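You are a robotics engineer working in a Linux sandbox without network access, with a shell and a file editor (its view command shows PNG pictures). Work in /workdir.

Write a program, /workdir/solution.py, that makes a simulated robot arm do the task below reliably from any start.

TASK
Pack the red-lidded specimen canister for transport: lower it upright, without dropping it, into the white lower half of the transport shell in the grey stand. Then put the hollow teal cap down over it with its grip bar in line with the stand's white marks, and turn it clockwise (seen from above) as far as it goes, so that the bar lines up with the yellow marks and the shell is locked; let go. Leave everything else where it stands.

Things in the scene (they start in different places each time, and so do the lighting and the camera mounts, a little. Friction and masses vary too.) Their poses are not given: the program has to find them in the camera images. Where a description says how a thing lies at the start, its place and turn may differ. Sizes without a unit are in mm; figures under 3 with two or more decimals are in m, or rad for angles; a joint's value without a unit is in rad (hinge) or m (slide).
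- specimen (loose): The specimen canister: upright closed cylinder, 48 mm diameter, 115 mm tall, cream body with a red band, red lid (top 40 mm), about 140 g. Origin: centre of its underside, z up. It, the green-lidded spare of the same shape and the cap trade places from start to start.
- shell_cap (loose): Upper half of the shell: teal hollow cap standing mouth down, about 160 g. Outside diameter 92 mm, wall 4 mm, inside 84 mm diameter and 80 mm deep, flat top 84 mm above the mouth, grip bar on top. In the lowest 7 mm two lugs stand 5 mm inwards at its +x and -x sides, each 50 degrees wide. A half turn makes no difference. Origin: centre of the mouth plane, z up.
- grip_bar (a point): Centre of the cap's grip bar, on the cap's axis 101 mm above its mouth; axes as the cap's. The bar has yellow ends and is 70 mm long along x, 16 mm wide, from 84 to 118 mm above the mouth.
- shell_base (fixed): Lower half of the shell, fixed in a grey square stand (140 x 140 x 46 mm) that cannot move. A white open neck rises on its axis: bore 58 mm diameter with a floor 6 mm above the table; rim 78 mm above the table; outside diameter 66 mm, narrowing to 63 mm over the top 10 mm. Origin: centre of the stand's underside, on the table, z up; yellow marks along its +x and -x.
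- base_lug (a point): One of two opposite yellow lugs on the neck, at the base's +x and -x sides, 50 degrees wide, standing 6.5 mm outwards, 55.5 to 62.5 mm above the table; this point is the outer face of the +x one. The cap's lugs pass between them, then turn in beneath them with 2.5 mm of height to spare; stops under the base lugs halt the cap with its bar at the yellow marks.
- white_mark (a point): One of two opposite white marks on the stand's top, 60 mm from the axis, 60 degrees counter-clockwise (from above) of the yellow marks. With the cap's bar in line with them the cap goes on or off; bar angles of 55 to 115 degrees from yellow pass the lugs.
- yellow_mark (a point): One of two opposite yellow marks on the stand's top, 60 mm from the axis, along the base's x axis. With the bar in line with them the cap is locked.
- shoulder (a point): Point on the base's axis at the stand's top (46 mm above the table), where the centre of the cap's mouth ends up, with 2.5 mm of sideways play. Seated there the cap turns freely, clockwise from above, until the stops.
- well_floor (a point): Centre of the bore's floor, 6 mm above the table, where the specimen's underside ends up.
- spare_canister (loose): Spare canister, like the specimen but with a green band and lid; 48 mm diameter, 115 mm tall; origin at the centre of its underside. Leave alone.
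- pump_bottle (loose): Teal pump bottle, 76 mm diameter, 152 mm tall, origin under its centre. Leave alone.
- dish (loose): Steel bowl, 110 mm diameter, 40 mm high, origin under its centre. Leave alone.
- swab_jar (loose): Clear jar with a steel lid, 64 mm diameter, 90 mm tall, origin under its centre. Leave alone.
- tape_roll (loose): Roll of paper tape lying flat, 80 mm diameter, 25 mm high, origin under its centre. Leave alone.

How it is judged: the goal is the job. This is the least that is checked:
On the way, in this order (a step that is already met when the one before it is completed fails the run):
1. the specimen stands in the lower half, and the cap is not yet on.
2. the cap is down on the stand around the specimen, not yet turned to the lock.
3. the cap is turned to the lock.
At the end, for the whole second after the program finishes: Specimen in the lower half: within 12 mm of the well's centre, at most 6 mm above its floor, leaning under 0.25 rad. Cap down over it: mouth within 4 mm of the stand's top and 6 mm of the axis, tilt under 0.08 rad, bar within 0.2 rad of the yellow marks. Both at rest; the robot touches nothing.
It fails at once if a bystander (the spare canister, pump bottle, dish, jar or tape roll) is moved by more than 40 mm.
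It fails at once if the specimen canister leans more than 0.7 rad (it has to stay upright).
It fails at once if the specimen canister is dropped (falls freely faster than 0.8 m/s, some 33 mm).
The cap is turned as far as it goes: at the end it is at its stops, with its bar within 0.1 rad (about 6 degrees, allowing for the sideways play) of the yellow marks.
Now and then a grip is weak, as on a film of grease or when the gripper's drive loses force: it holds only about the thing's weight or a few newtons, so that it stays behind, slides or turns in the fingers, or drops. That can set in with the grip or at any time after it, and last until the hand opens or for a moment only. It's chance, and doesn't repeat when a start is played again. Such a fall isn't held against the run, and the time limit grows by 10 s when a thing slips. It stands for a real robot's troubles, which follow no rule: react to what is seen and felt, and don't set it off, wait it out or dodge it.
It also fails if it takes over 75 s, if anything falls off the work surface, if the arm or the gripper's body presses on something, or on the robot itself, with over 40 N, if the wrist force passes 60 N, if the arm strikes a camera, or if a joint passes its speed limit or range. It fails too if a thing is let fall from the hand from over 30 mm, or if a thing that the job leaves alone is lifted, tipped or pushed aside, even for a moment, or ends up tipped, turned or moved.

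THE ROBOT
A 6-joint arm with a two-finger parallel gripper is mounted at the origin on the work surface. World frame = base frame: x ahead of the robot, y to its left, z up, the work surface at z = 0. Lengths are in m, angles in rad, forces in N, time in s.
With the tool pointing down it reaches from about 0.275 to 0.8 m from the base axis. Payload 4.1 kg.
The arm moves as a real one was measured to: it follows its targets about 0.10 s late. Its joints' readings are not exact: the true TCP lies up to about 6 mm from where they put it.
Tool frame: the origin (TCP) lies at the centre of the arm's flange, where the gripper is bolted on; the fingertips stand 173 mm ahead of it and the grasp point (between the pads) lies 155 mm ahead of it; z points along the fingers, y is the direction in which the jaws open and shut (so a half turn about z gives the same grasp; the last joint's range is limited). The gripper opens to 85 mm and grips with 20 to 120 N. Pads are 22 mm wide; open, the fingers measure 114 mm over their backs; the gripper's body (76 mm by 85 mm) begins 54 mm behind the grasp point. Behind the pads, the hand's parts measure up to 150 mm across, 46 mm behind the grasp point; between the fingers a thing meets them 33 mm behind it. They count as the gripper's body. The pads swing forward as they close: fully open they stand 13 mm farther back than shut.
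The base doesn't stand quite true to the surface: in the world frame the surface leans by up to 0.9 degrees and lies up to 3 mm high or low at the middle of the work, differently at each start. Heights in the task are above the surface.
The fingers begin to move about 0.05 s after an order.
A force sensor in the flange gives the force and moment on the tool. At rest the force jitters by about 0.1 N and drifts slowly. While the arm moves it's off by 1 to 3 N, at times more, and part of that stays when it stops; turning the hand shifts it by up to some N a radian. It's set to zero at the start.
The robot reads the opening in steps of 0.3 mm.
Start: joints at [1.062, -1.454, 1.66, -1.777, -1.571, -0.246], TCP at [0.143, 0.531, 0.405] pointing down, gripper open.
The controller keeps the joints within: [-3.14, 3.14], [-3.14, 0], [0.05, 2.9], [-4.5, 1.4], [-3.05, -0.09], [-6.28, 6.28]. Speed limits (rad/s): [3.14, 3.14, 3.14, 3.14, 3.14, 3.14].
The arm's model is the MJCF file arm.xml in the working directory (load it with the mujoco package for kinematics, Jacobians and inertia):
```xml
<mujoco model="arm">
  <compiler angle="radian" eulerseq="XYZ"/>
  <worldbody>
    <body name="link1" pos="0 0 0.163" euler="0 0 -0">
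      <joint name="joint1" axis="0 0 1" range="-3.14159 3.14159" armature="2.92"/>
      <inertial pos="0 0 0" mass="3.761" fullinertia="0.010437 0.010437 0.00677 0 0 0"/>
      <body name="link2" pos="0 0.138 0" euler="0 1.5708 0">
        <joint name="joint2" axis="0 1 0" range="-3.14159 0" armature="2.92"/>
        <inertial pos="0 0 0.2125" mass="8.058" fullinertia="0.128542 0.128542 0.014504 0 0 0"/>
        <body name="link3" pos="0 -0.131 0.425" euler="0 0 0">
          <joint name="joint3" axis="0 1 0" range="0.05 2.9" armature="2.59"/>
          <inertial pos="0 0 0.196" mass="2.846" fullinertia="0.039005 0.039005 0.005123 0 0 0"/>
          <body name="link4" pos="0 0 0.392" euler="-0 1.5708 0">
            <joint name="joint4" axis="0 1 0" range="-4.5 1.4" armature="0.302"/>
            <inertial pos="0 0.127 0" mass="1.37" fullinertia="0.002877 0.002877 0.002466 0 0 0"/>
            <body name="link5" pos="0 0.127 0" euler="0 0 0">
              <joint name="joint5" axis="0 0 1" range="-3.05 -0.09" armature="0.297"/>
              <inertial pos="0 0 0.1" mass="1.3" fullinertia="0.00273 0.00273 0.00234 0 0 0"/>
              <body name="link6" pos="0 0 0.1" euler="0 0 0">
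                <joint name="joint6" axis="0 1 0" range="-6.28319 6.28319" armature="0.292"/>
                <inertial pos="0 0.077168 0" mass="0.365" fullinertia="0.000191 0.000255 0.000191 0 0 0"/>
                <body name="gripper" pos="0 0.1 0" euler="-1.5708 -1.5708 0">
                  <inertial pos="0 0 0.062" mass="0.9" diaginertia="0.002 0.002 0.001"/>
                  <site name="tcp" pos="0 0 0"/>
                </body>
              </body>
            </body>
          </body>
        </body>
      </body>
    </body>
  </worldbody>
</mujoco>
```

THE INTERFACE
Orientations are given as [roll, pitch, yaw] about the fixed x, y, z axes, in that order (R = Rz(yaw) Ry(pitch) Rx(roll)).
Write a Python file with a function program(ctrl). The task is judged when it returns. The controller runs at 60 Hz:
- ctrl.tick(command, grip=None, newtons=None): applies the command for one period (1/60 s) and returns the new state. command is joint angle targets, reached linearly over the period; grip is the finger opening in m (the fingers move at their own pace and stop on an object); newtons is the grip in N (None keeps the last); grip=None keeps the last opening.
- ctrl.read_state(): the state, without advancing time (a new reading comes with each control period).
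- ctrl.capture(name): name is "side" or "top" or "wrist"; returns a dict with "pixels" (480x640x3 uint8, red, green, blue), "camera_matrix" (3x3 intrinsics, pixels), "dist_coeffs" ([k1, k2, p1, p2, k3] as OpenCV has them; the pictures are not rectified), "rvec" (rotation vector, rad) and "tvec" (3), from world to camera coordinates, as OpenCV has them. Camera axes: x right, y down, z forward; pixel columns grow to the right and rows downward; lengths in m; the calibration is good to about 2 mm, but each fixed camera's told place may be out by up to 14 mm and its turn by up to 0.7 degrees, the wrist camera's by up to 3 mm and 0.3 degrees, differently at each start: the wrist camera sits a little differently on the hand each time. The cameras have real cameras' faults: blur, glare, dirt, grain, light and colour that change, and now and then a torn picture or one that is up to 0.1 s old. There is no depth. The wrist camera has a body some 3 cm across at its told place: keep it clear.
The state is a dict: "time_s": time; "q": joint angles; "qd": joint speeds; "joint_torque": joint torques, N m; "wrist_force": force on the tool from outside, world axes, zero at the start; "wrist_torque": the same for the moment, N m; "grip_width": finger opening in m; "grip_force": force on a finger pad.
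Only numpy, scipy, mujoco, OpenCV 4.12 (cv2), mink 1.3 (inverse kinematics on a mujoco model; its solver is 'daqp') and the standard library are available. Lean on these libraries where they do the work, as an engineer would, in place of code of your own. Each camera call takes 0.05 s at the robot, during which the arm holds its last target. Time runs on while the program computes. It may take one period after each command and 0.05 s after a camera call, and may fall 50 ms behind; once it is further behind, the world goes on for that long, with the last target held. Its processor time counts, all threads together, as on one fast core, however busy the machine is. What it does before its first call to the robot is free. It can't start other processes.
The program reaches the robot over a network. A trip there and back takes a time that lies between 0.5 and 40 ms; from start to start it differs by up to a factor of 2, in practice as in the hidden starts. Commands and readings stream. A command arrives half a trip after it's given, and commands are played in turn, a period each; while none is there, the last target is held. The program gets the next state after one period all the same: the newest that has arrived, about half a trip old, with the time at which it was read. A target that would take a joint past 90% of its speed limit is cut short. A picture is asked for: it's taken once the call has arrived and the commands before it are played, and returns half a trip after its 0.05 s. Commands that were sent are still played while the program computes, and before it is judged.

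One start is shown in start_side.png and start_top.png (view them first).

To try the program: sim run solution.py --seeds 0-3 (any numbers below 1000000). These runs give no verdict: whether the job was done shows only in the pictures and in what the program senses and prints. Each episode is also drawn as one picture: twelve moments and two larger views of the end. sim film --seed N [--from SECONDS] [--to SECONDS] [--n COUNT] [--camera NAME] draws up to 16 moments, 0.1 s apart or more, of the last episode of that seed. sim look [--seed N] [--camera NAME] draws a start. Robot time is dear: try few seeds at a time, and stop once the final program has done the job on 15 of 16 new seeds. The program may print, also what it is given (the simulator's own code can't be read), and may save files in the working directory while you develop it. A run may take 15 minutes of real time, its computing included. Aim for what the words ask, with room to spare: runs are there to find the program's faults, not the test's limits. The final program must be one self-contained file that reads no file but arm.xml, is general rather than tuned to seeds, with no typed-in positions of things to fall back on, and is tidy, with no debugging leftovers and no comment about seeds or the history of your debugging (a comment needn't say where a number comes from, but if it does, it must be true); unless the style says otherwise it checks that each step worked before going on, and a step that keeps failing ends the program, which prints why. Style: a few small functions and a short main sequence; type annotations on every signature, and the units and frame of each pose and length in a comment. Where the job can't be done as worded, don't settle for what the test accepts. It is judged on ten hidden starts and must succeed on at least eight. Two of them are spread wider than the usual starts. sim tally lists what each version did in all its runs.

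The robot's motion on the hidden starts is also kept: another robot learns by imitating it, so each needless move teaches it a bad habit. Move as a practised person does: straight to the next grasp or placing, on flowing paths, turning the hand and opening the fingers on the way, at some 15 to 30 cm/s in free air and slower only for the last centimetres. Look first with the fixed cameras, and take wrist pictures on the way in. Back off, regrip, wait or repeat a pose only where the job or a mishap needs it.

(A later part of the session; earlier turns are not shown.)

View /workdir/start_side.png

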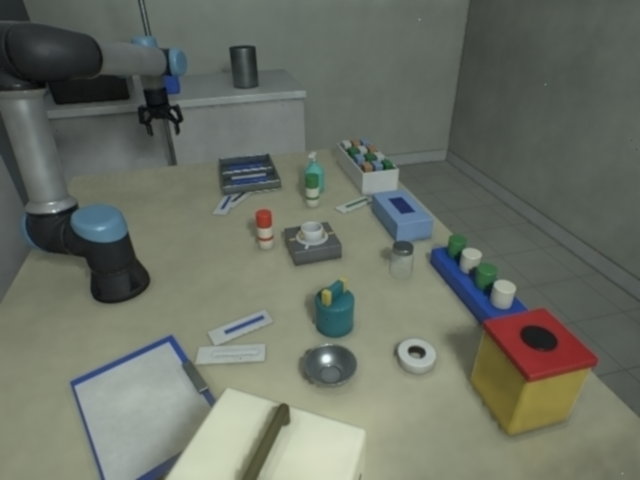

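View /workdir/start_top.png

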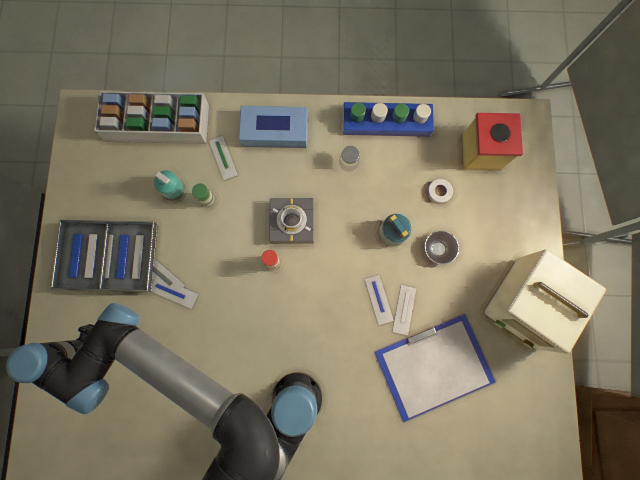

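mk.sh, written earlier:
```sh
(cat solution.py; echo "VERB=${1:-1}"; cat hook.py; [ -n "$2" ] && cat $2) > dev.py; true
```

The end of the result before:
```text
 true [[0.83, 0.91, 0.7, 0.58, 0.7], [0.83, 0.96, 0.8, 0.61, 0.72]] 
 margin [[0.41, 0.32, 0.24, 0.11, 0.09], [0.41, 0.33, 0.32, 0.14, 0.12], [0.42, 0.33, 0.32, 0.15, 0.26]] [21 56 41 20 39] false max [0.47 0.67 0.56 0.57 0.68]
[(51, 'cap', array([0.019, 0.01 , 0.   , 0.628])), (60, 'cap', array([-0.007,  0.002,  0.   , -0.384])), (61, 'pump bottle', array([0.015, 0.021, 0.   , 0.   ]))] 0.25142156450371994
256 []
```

```bash
cd /workdir; cat > f_top.py <<'E'
_p3=program
def program(ctrl):
    _p3(ctrl)
    a=_L['shots'][1][2];b=ctrl.capture('top');_pk.dump((a,b),open(f'data/top_{_tm.time_ns()}.pkl','wb'))
E
sh mk.sh 0 f_top.py; sim run dev.py --seeds 135,136,144,142 | grep -v drawn; python - <<'E'
import pickle,glob,cv2,numpy as np
ims=[]
for f in sorted(glob.glob('data/top_*')):
    a,b=[cv2.GaussianBlur(x['pixels'][...,::-1],(0,0),.7).astype('f4')[140:310,120:480] for x in pickle.load(open(f,'rb'))]
    a*=150/np.median(a,(0,1));b*=150/np.median(b,(0,1))
    ims.append(cv2.resize(np.hstack([a,b,abs(a-b)*3]),None,fx=1.8,fy=1.8))
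cv2.imwrite('m.png',np.vstack(ims).clip(0,255).astype('u1'))
E
```

View /workdir/m.png

```text
seed 135: ran (23.0 s, 0.22 s of it while the program computed)
  peaks (forces smoothed over 0.04 s; joint_speed as a share of its limit): {'wrist_N': 14.03, 'joint_speed': 0.32}
  printed:
    done: the specimen is packed and the shell is locked
    spec-stand mm [0.7 0.7 4.3] cap-stand [-2.5  2.  46.1] bar -0.003 pics 12 minagree {'band': 0.97, 'stand': 0.66, 'cap': 0.67, 'specimen': 0.67, 'fingertips': 1.0}
seed 136: ran (20.86 s, 0.17 s of it while the program computed)
  peaks (forces smoothed over 0.04 s; joint_speed as a share of its limit): {'wrist_N': 10.97, 'joint_speed': 0.64}
  printed:
    done: the specimen is packed and the shell is locked
    spec-stand mm [ 0.2 -0.4  4.2] cap-stand [ 0.3  0.2 46.5] bar -0.004 pics 12 minagree {'band': 1.0, 'cap': 0.74, 'fingertips': 1.0, 'specimen': 0.92, 'stand': 0.64}
seed 144: ran (22.41 s, 0.26 s of it while the program computed)
  peaks (forces smoothed over 0.04 s; joint_speed as a share of its limit): {'wrist_N': 11.19, 'joint_speed': 0.38}
  printed:
    done: the specimen is packed and the shell is locked
    spec-stand mm [ 0.1 -0.5  4.3] cap-stand [-0.3 -0.3 47.2] bar 0.003 pics 12 minagree {'stand': 0.64, 'band': 1.0, 'specimen': 0.92, 'fingertips': 1.0, 'cap': 0.67}
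seed 142: ran (20.31 s, 0.14 s of it while the program computed)
  peaks (forces smoothed over 0.04 s; joint_speed as a share of its limit): {'wrist_N': 10.71, 'joint_speed': 0.4}
  printed:
    done: the specimen is packed and the shell is locked
    spec-stand mm [-0.  -1.6  4.6] cap-stand [-0.2 -0.5 45. ] bar 0.005 pics 12 minagree {'fingertips': 1.0, 'stand': 0.7, 'cap': 0.61, 'band': 0.97, 'specimen': 0.71}
4 run
```

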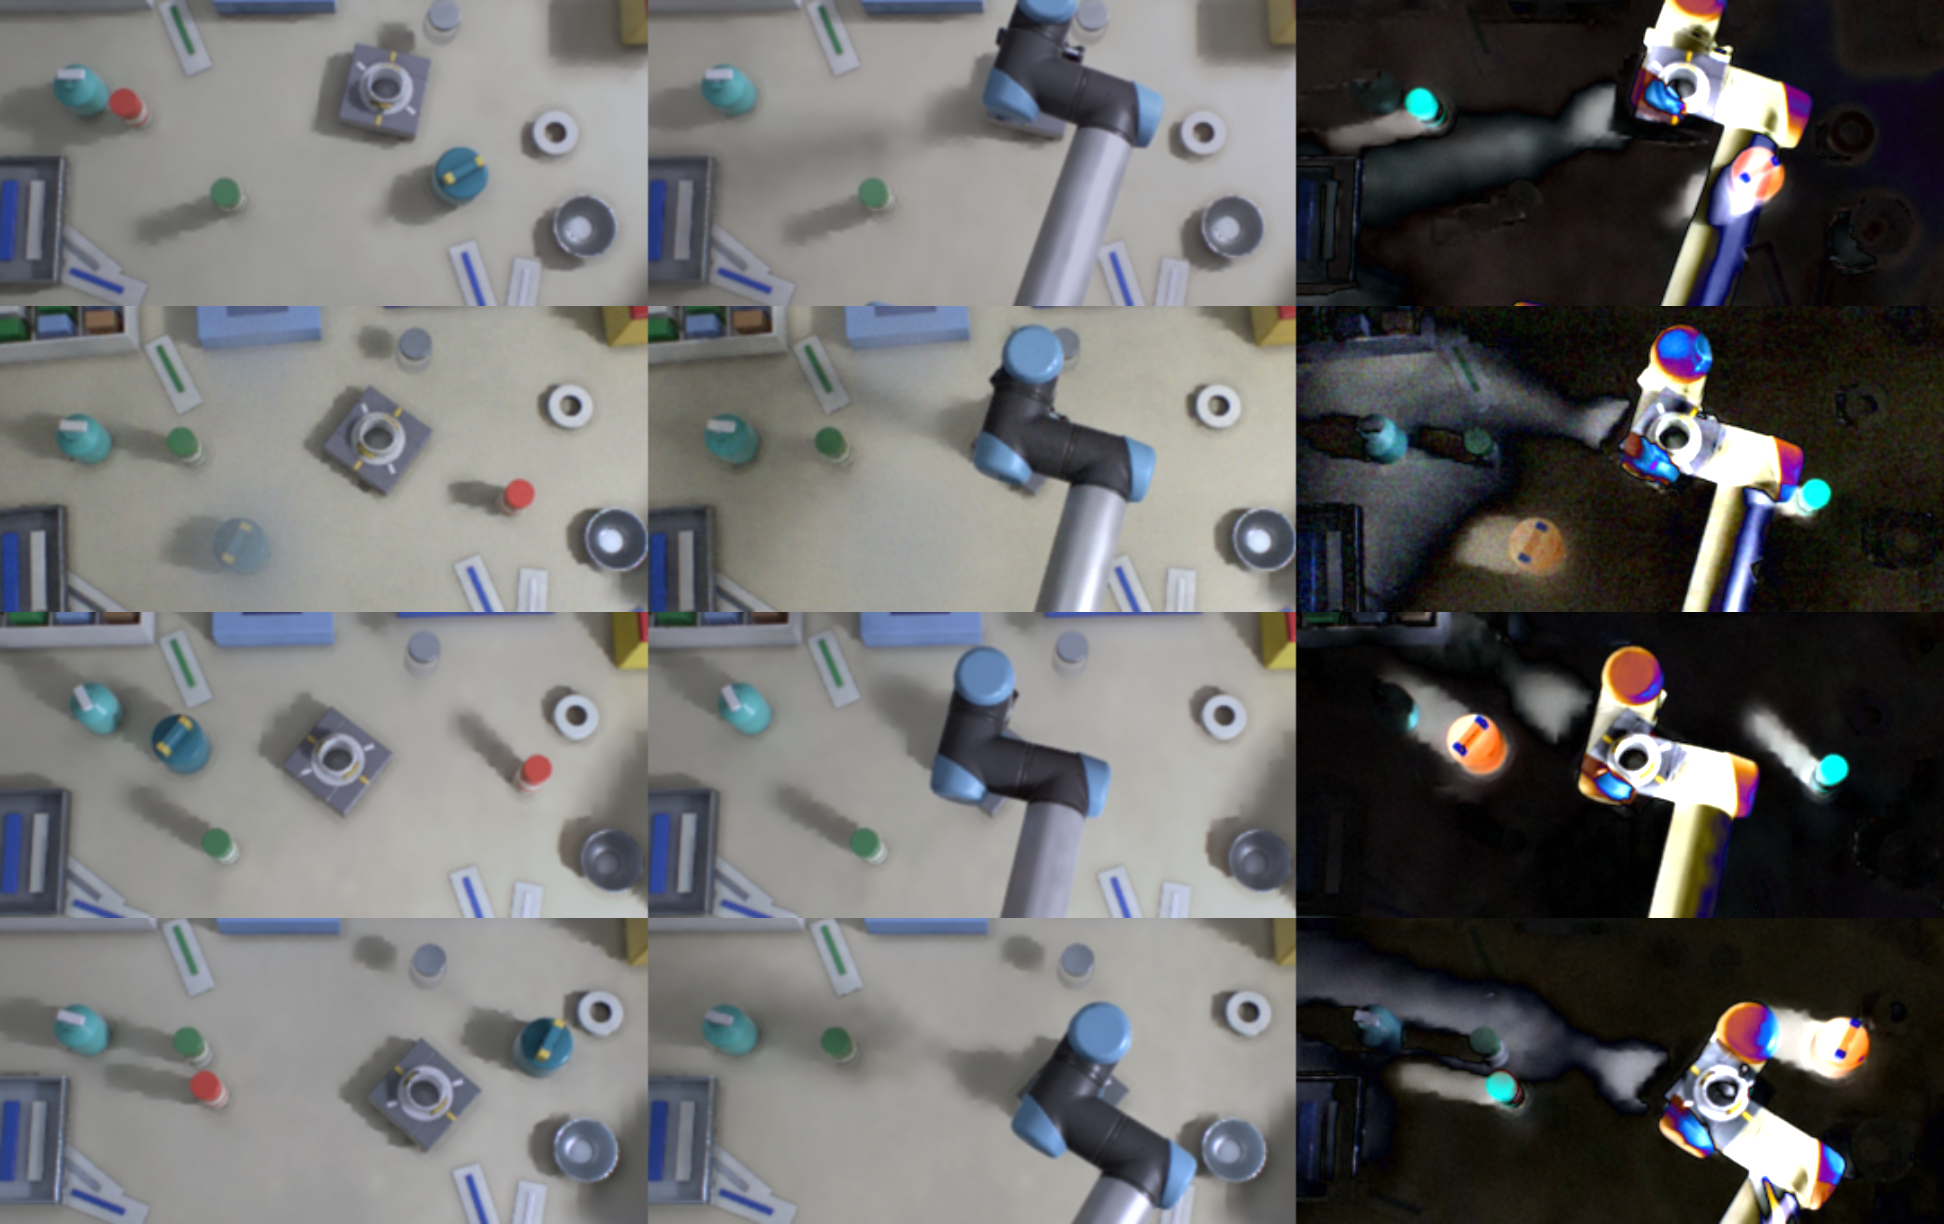

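```bash
cd /workdir; sim run solution.py --seeds 500-507 > f1.txt; grep -v drawn f1.txt | sed 's/(forces.*limit)//' | grep -v printed
```

```text
seed 500: ran (20.12 s, 0.12 s of it while the program computed)
  peaks : {'wrist_N': 14.35, 'joint_speed': 0.41}
    done: the specimen is packed and the shell is locked
seed 501: ran (21.77 s, 0.12 s of it while the program computed)
  peaks : {'wrist_N': 10.54, 'joint_speed': 0.57}
    done: the specimen is packed and the shell is locked
seed 502: ran (20.14 s, 0.12 s of it while the program computed)
  peaks : {'wrist_N': 15.69, 'joint_speed': 0.46}
    done: the specimen is packed and the shell is locked
seed 503: ran (20.97 s, 0.12 s of it while the program computed)
  peaks : {'wrist_N': 12.36, 'joint_speed': 0.35}
    done: the specimen is packed and the shell is locked
seed 504: ran (22.97 s, 0.11 s of it while the program computed)
  peaks : {'wrist_N': 14.01, 'joint_speed': 0.32}
    specimen: it slipped out of the fingers
    done: the specimen is packed and the shell is locked
seed 505: ran (20.51 s, 0.12 s of it while the program computed)
  peaks : {'wrist_N': 11.7, 'joint_speed': 0.36}
    done: the specimen is packed and the shell is locked
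seed 506: ran (22.34 s, 0.12 s of it while the program computed)
  peaks : {'wrist_N': 13.98, 'joint_speed': 0.32}
    done: the specimen is packed and the shell is locked
seed 507: ran (21.13 s, 0.13 s of it while the program computed)
  peaks : {'wrist_N': 9.84, 'joint_speed': 0.32}
    done: the specimen is packed and the shell is locked
8 run
```

```bash
cd /workdir; sim run solution.py --seeds 508-515 > f2.txt; grep -v drawn f2.txt | sed 's/(forces.*limit)//' | grep -v printed; python - <<'E'
import re,cv2,numpy as np
fs=re.findall(r'picture: (\S+)',open('f1.txt').read()+open('f2.txt').read());print(len(fs),fs[4])
ims=[cv2.resize(cv2.imread(f)[675:],None,fx=.55,fy=.55,interpolation=cv2.INTER_AREA) for f in fs]
ims+=[ims[0]*0]*2
cv2.imwrite('m.png',np.vstack([np.hstack(ims[i:i+3]) for i in range(0,18,3)]))
E
```

View /workdir/m.png

```text
seed 508: ran (20.96 s, 0.12 s of it while the program computed)
  peaks : {'wrist_N': 8.09, 'joint_speed': 0.32}
    done: the specimen is packed and the shell is locked
seed 509: ran (23.78 s, 0.12 s of it while the program computed)
  peaks : {'wrist_N': 13.05, 'joint_speed': 0.34}
    done: the specimen is packed and the shell is locked
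seed 510: ran (26.66 s, 0.13 s of it while the program computed)
  peaks : {'wrist_N': 14.42, 'joint_speed': 0.44}
    cap: it slipped out of the fingers
    cap: it slipped out of the fingers
    done: the specimen is packed and the shell is locked
seed 511: ran (22.88 s, 0.12 s of it while the program computed)
  peaks : {'wrist_N': 7.56, 'joint_speed': 0.53}
    done: the specimen is packed and the shell is locked
seed 512: ran (19.72 s, 0.09 s of it while the program computed)
  peaks : {'wrist_N': 13.52, 'joint_speed': 0.32}
    done: the specimen is packed and the shell is locked
seed 513: ran (22.16 s, 0.12 s of it while the program computed)
  peaks : {'wrist_N': 12.09, 'joint_speed': 0.53}
    done: the specimen is packed and the shell is locked
seed 514: ran (22.32 s, 0.12 s of it while the program computed)
  peaks : {'wrist_N': 11.7, 'joint_speed': 0.56}
    done: the specimen is packed and the shell is locked
seed 515: ran (20.99 s, 0.09 s of it while the program computed)
  peaks : {'wrist_N': 10.99, 'joint_speed': 0.32}
    done: the specimen is packed and the shell is locked
8 run
16 /workdir/pics/film_53_504.png
```

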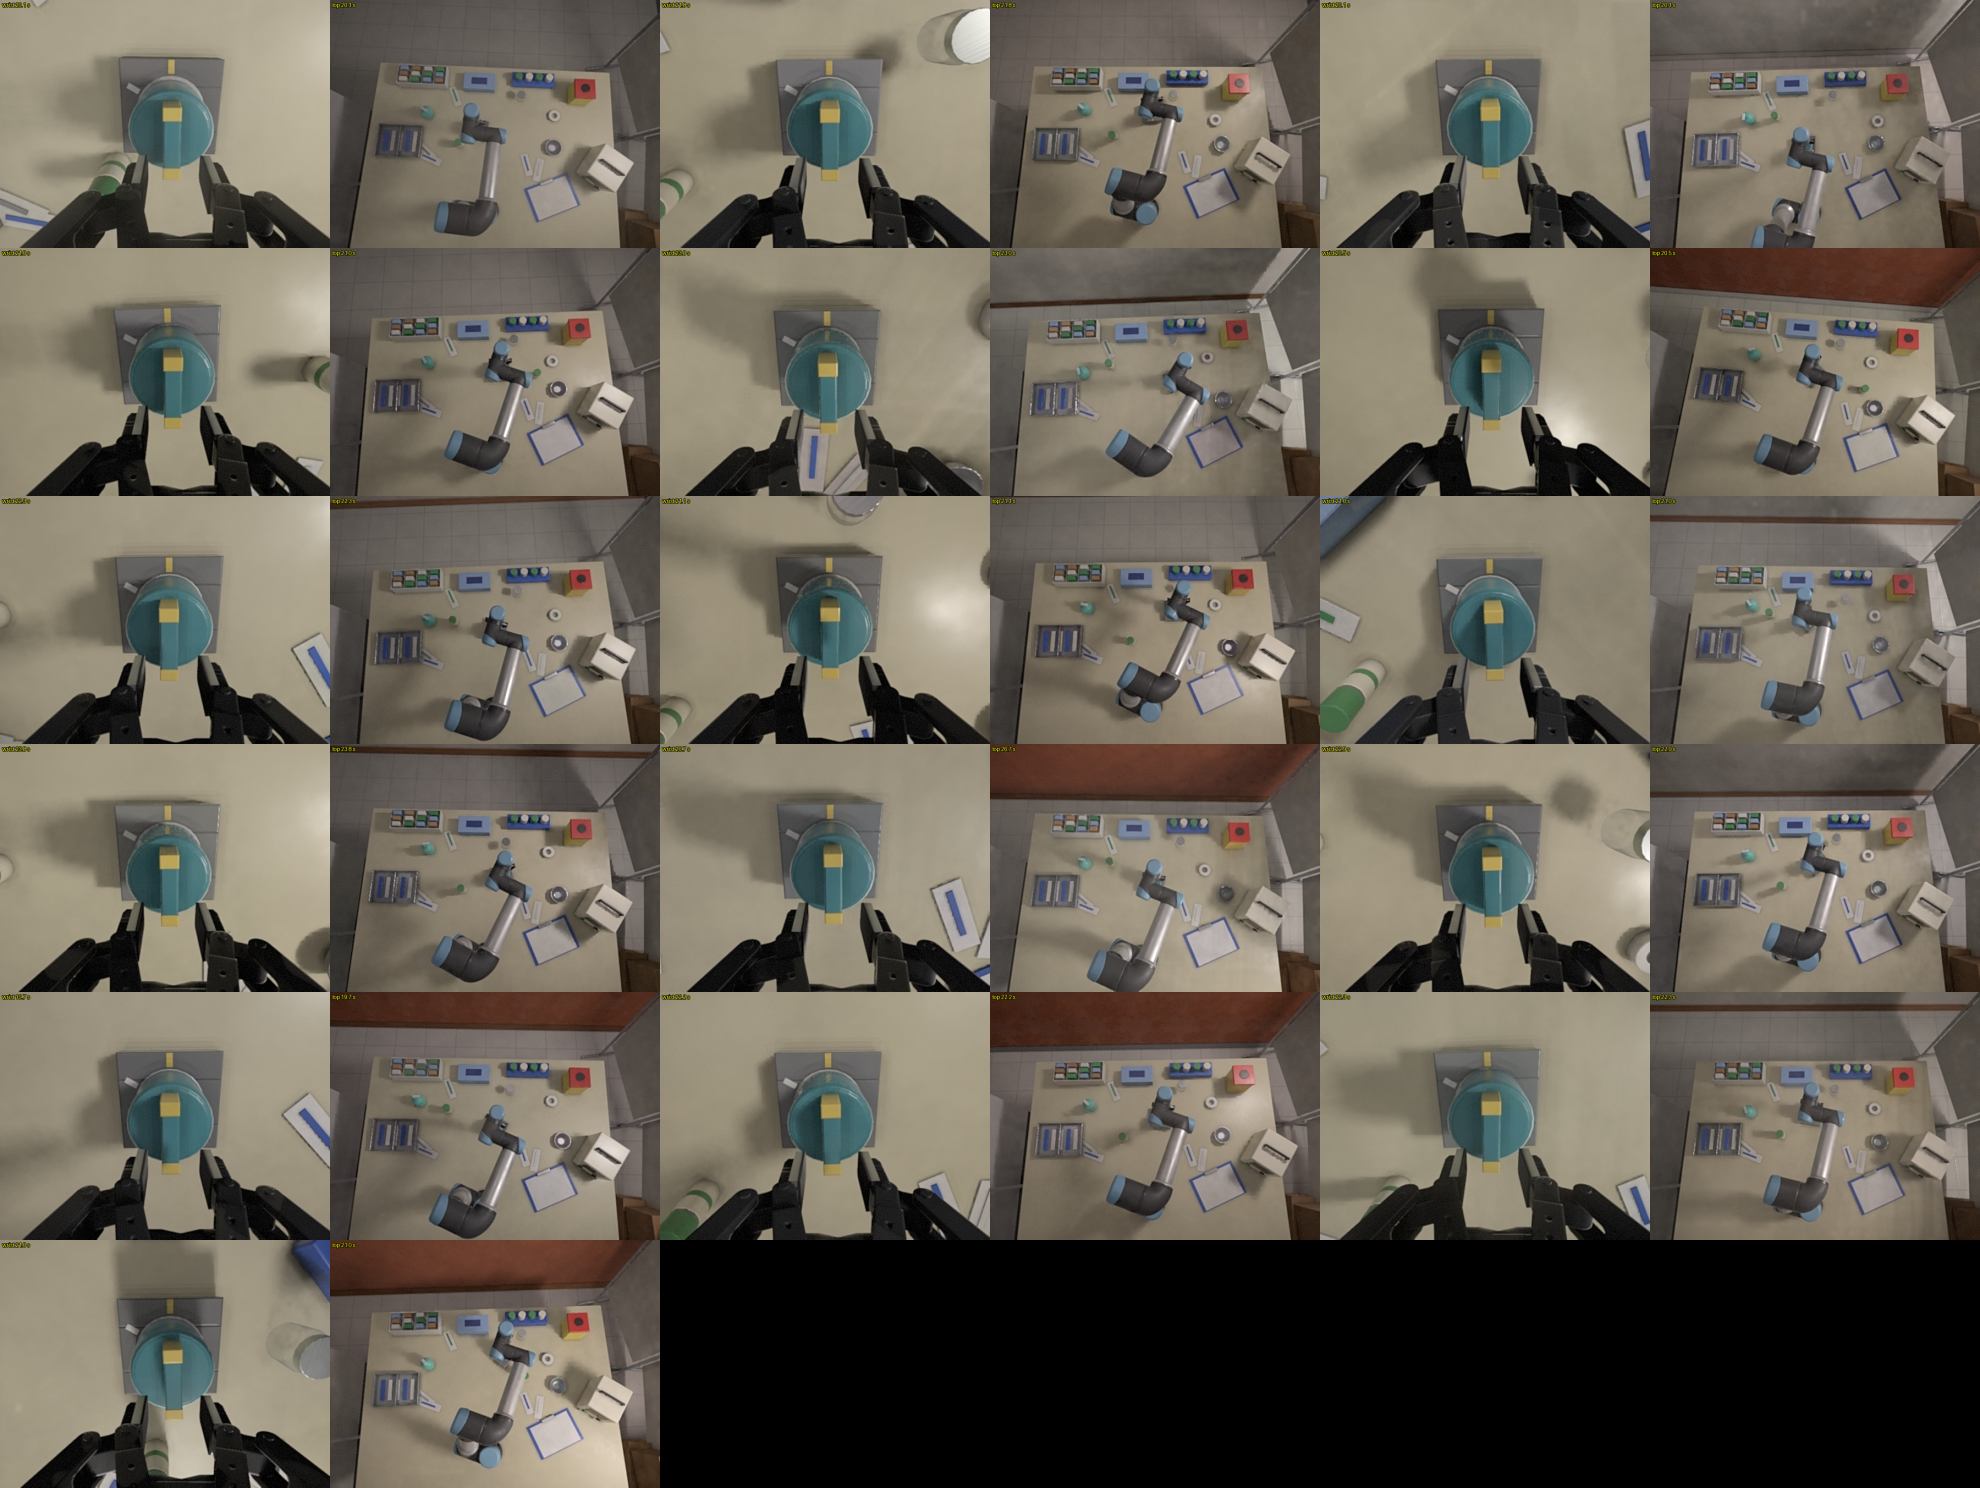

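```bash
cd /workdir; sim film --seed 504 --from 2.5 --to 10 --n 16 --camera wrist; sim film --seed 510 --from 11 --to 20 --n 16 --camera wrist; sim tally | tail -30; mkdir -p dev; mv *.py *.sh f1.txt f2.txt m.png data looks dev/; mv dev/solution.py .; rm -rf __pycache__; ls; wc -l solution.py
```

```text
picture: /workdir/pics/part_1_504.png
picture: /workdir/pics/part_2_510.png
versions 1-2: 16 runs
version 3, ex.py: 1 runs, on seeds 1; peak wrist force 3 N, highest fall 0 mm, largest shift of a thing to be left alone 0 mm
version 4, dev.py: 1 runs, on seeds 1; peak wrist force 12 N, highest fall 0 mm, largest shift of a thing to be left alone 0 mm
version 5, dev.py: 3 runs, on seeds 0,5,11; peak wrist force 47 N, highest fall 0 mm, largest shift of a thing to be left alone 0 mm
version 6, dev.py: 2 runs, on seeds 0,11; peak wrist force 12 N, highest fall 0 mm, largest shift of a thing to be left alone 0 mm
version 7, dev.py: 6 runs, on seeds 11,20-24; peak wrist force 16 N, highest fall 0 mm, largest shift of a thing to be left alone 0 mm
version 8, dev.py: 8 runs, on seeds 21,23,25-30; peak wrist force 16 N, highest fall 0 mm, largest shift of a thing to be left alone 0 mm
version 9, dev.py: 1 runs, on seeds 31; peak wrist force 0 N, highest fall 0 mm, largest shift of a thing to be left alone 0 mm
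version 10, dev.py: 1 runs, on seeds 31; peak wrist force 11 N, highest fall 62 mm, largest shift of a thing to be left alone 189 mm
version 11, dev.py: 1 runs, on seeds 25; peak wrist force 3 N, highest fall 107 mm, largest shift of a thing to be left alone 0 mm
version 12, dev.py: 1 runs, on seeds 31; peak wrist force 34 N, highest fall 44 mm, largest shift of a thing to be left alone 0 mm
version 13, dev.py: 4 runs, on seeds 135-136,142,144; peak wrist force 14 N, highest fall 0 mm, largest shift of a thing to be left alone 0 mm
version 14, solution.py as it stands: 16 runs, on seeds 500-515; peak wrist force 16 N, highest fall 0 mm, largest shift of a thing to be left alone 0 mm
arm.xml
dev
pics
solution.py
start_side.png
start_top.png
663 solution.py
```

View /workdir/pics/part_1_504.png

View /workdir/pics/part_2_510.png

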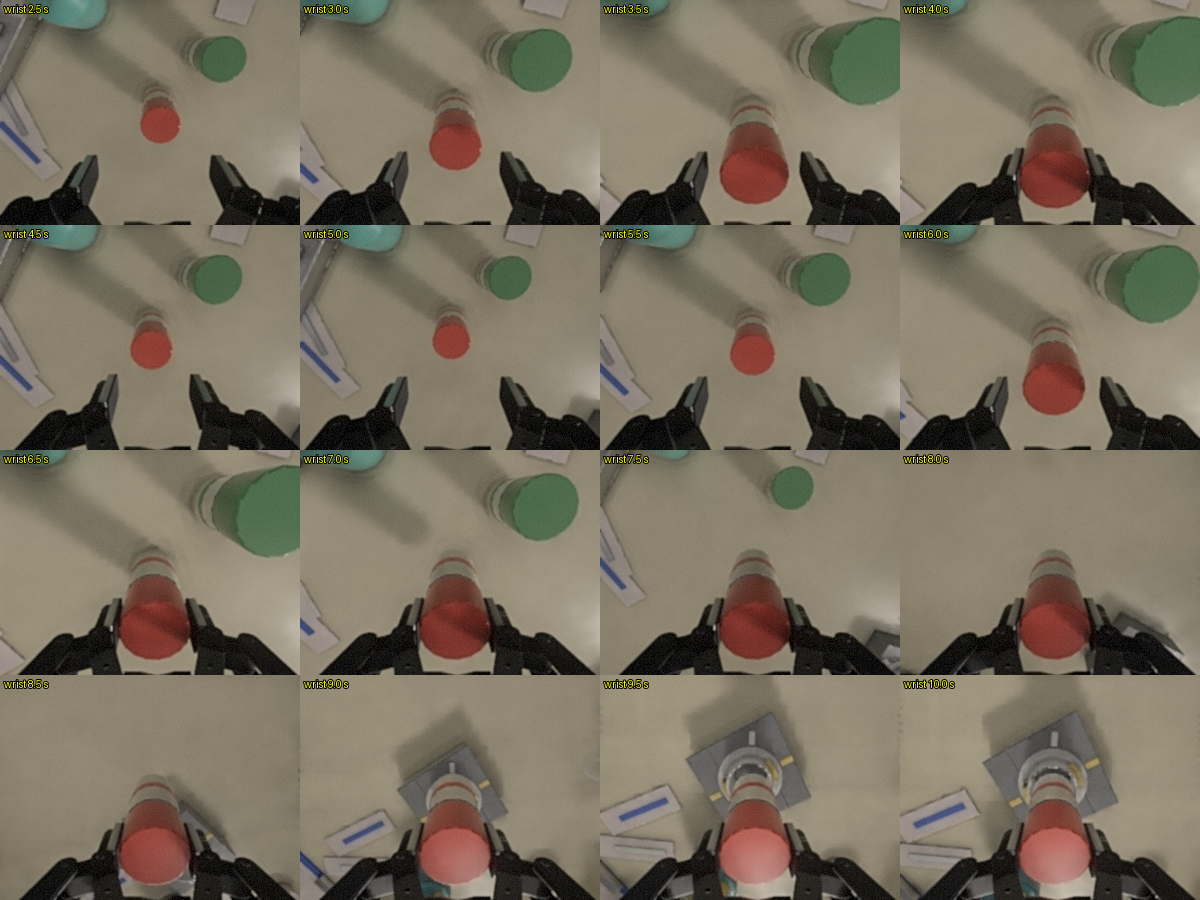

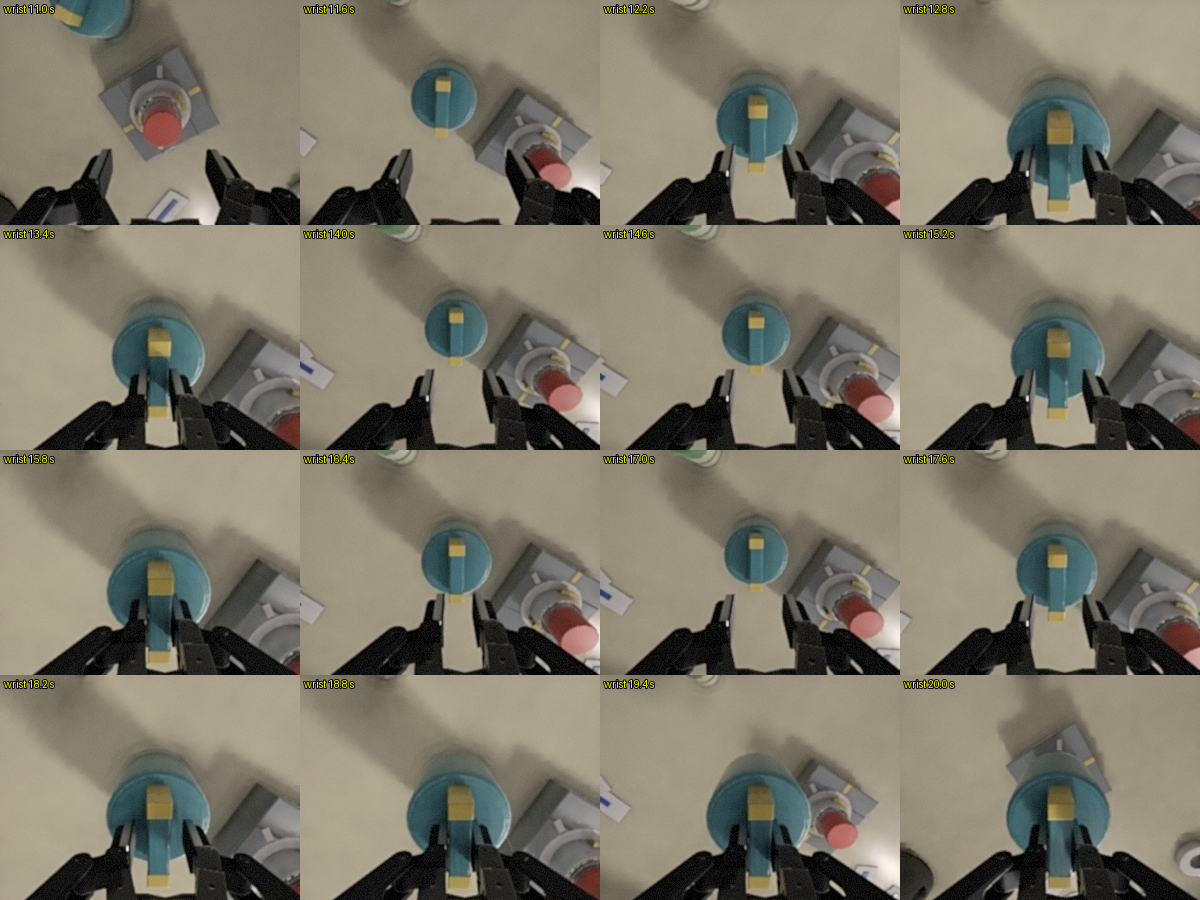

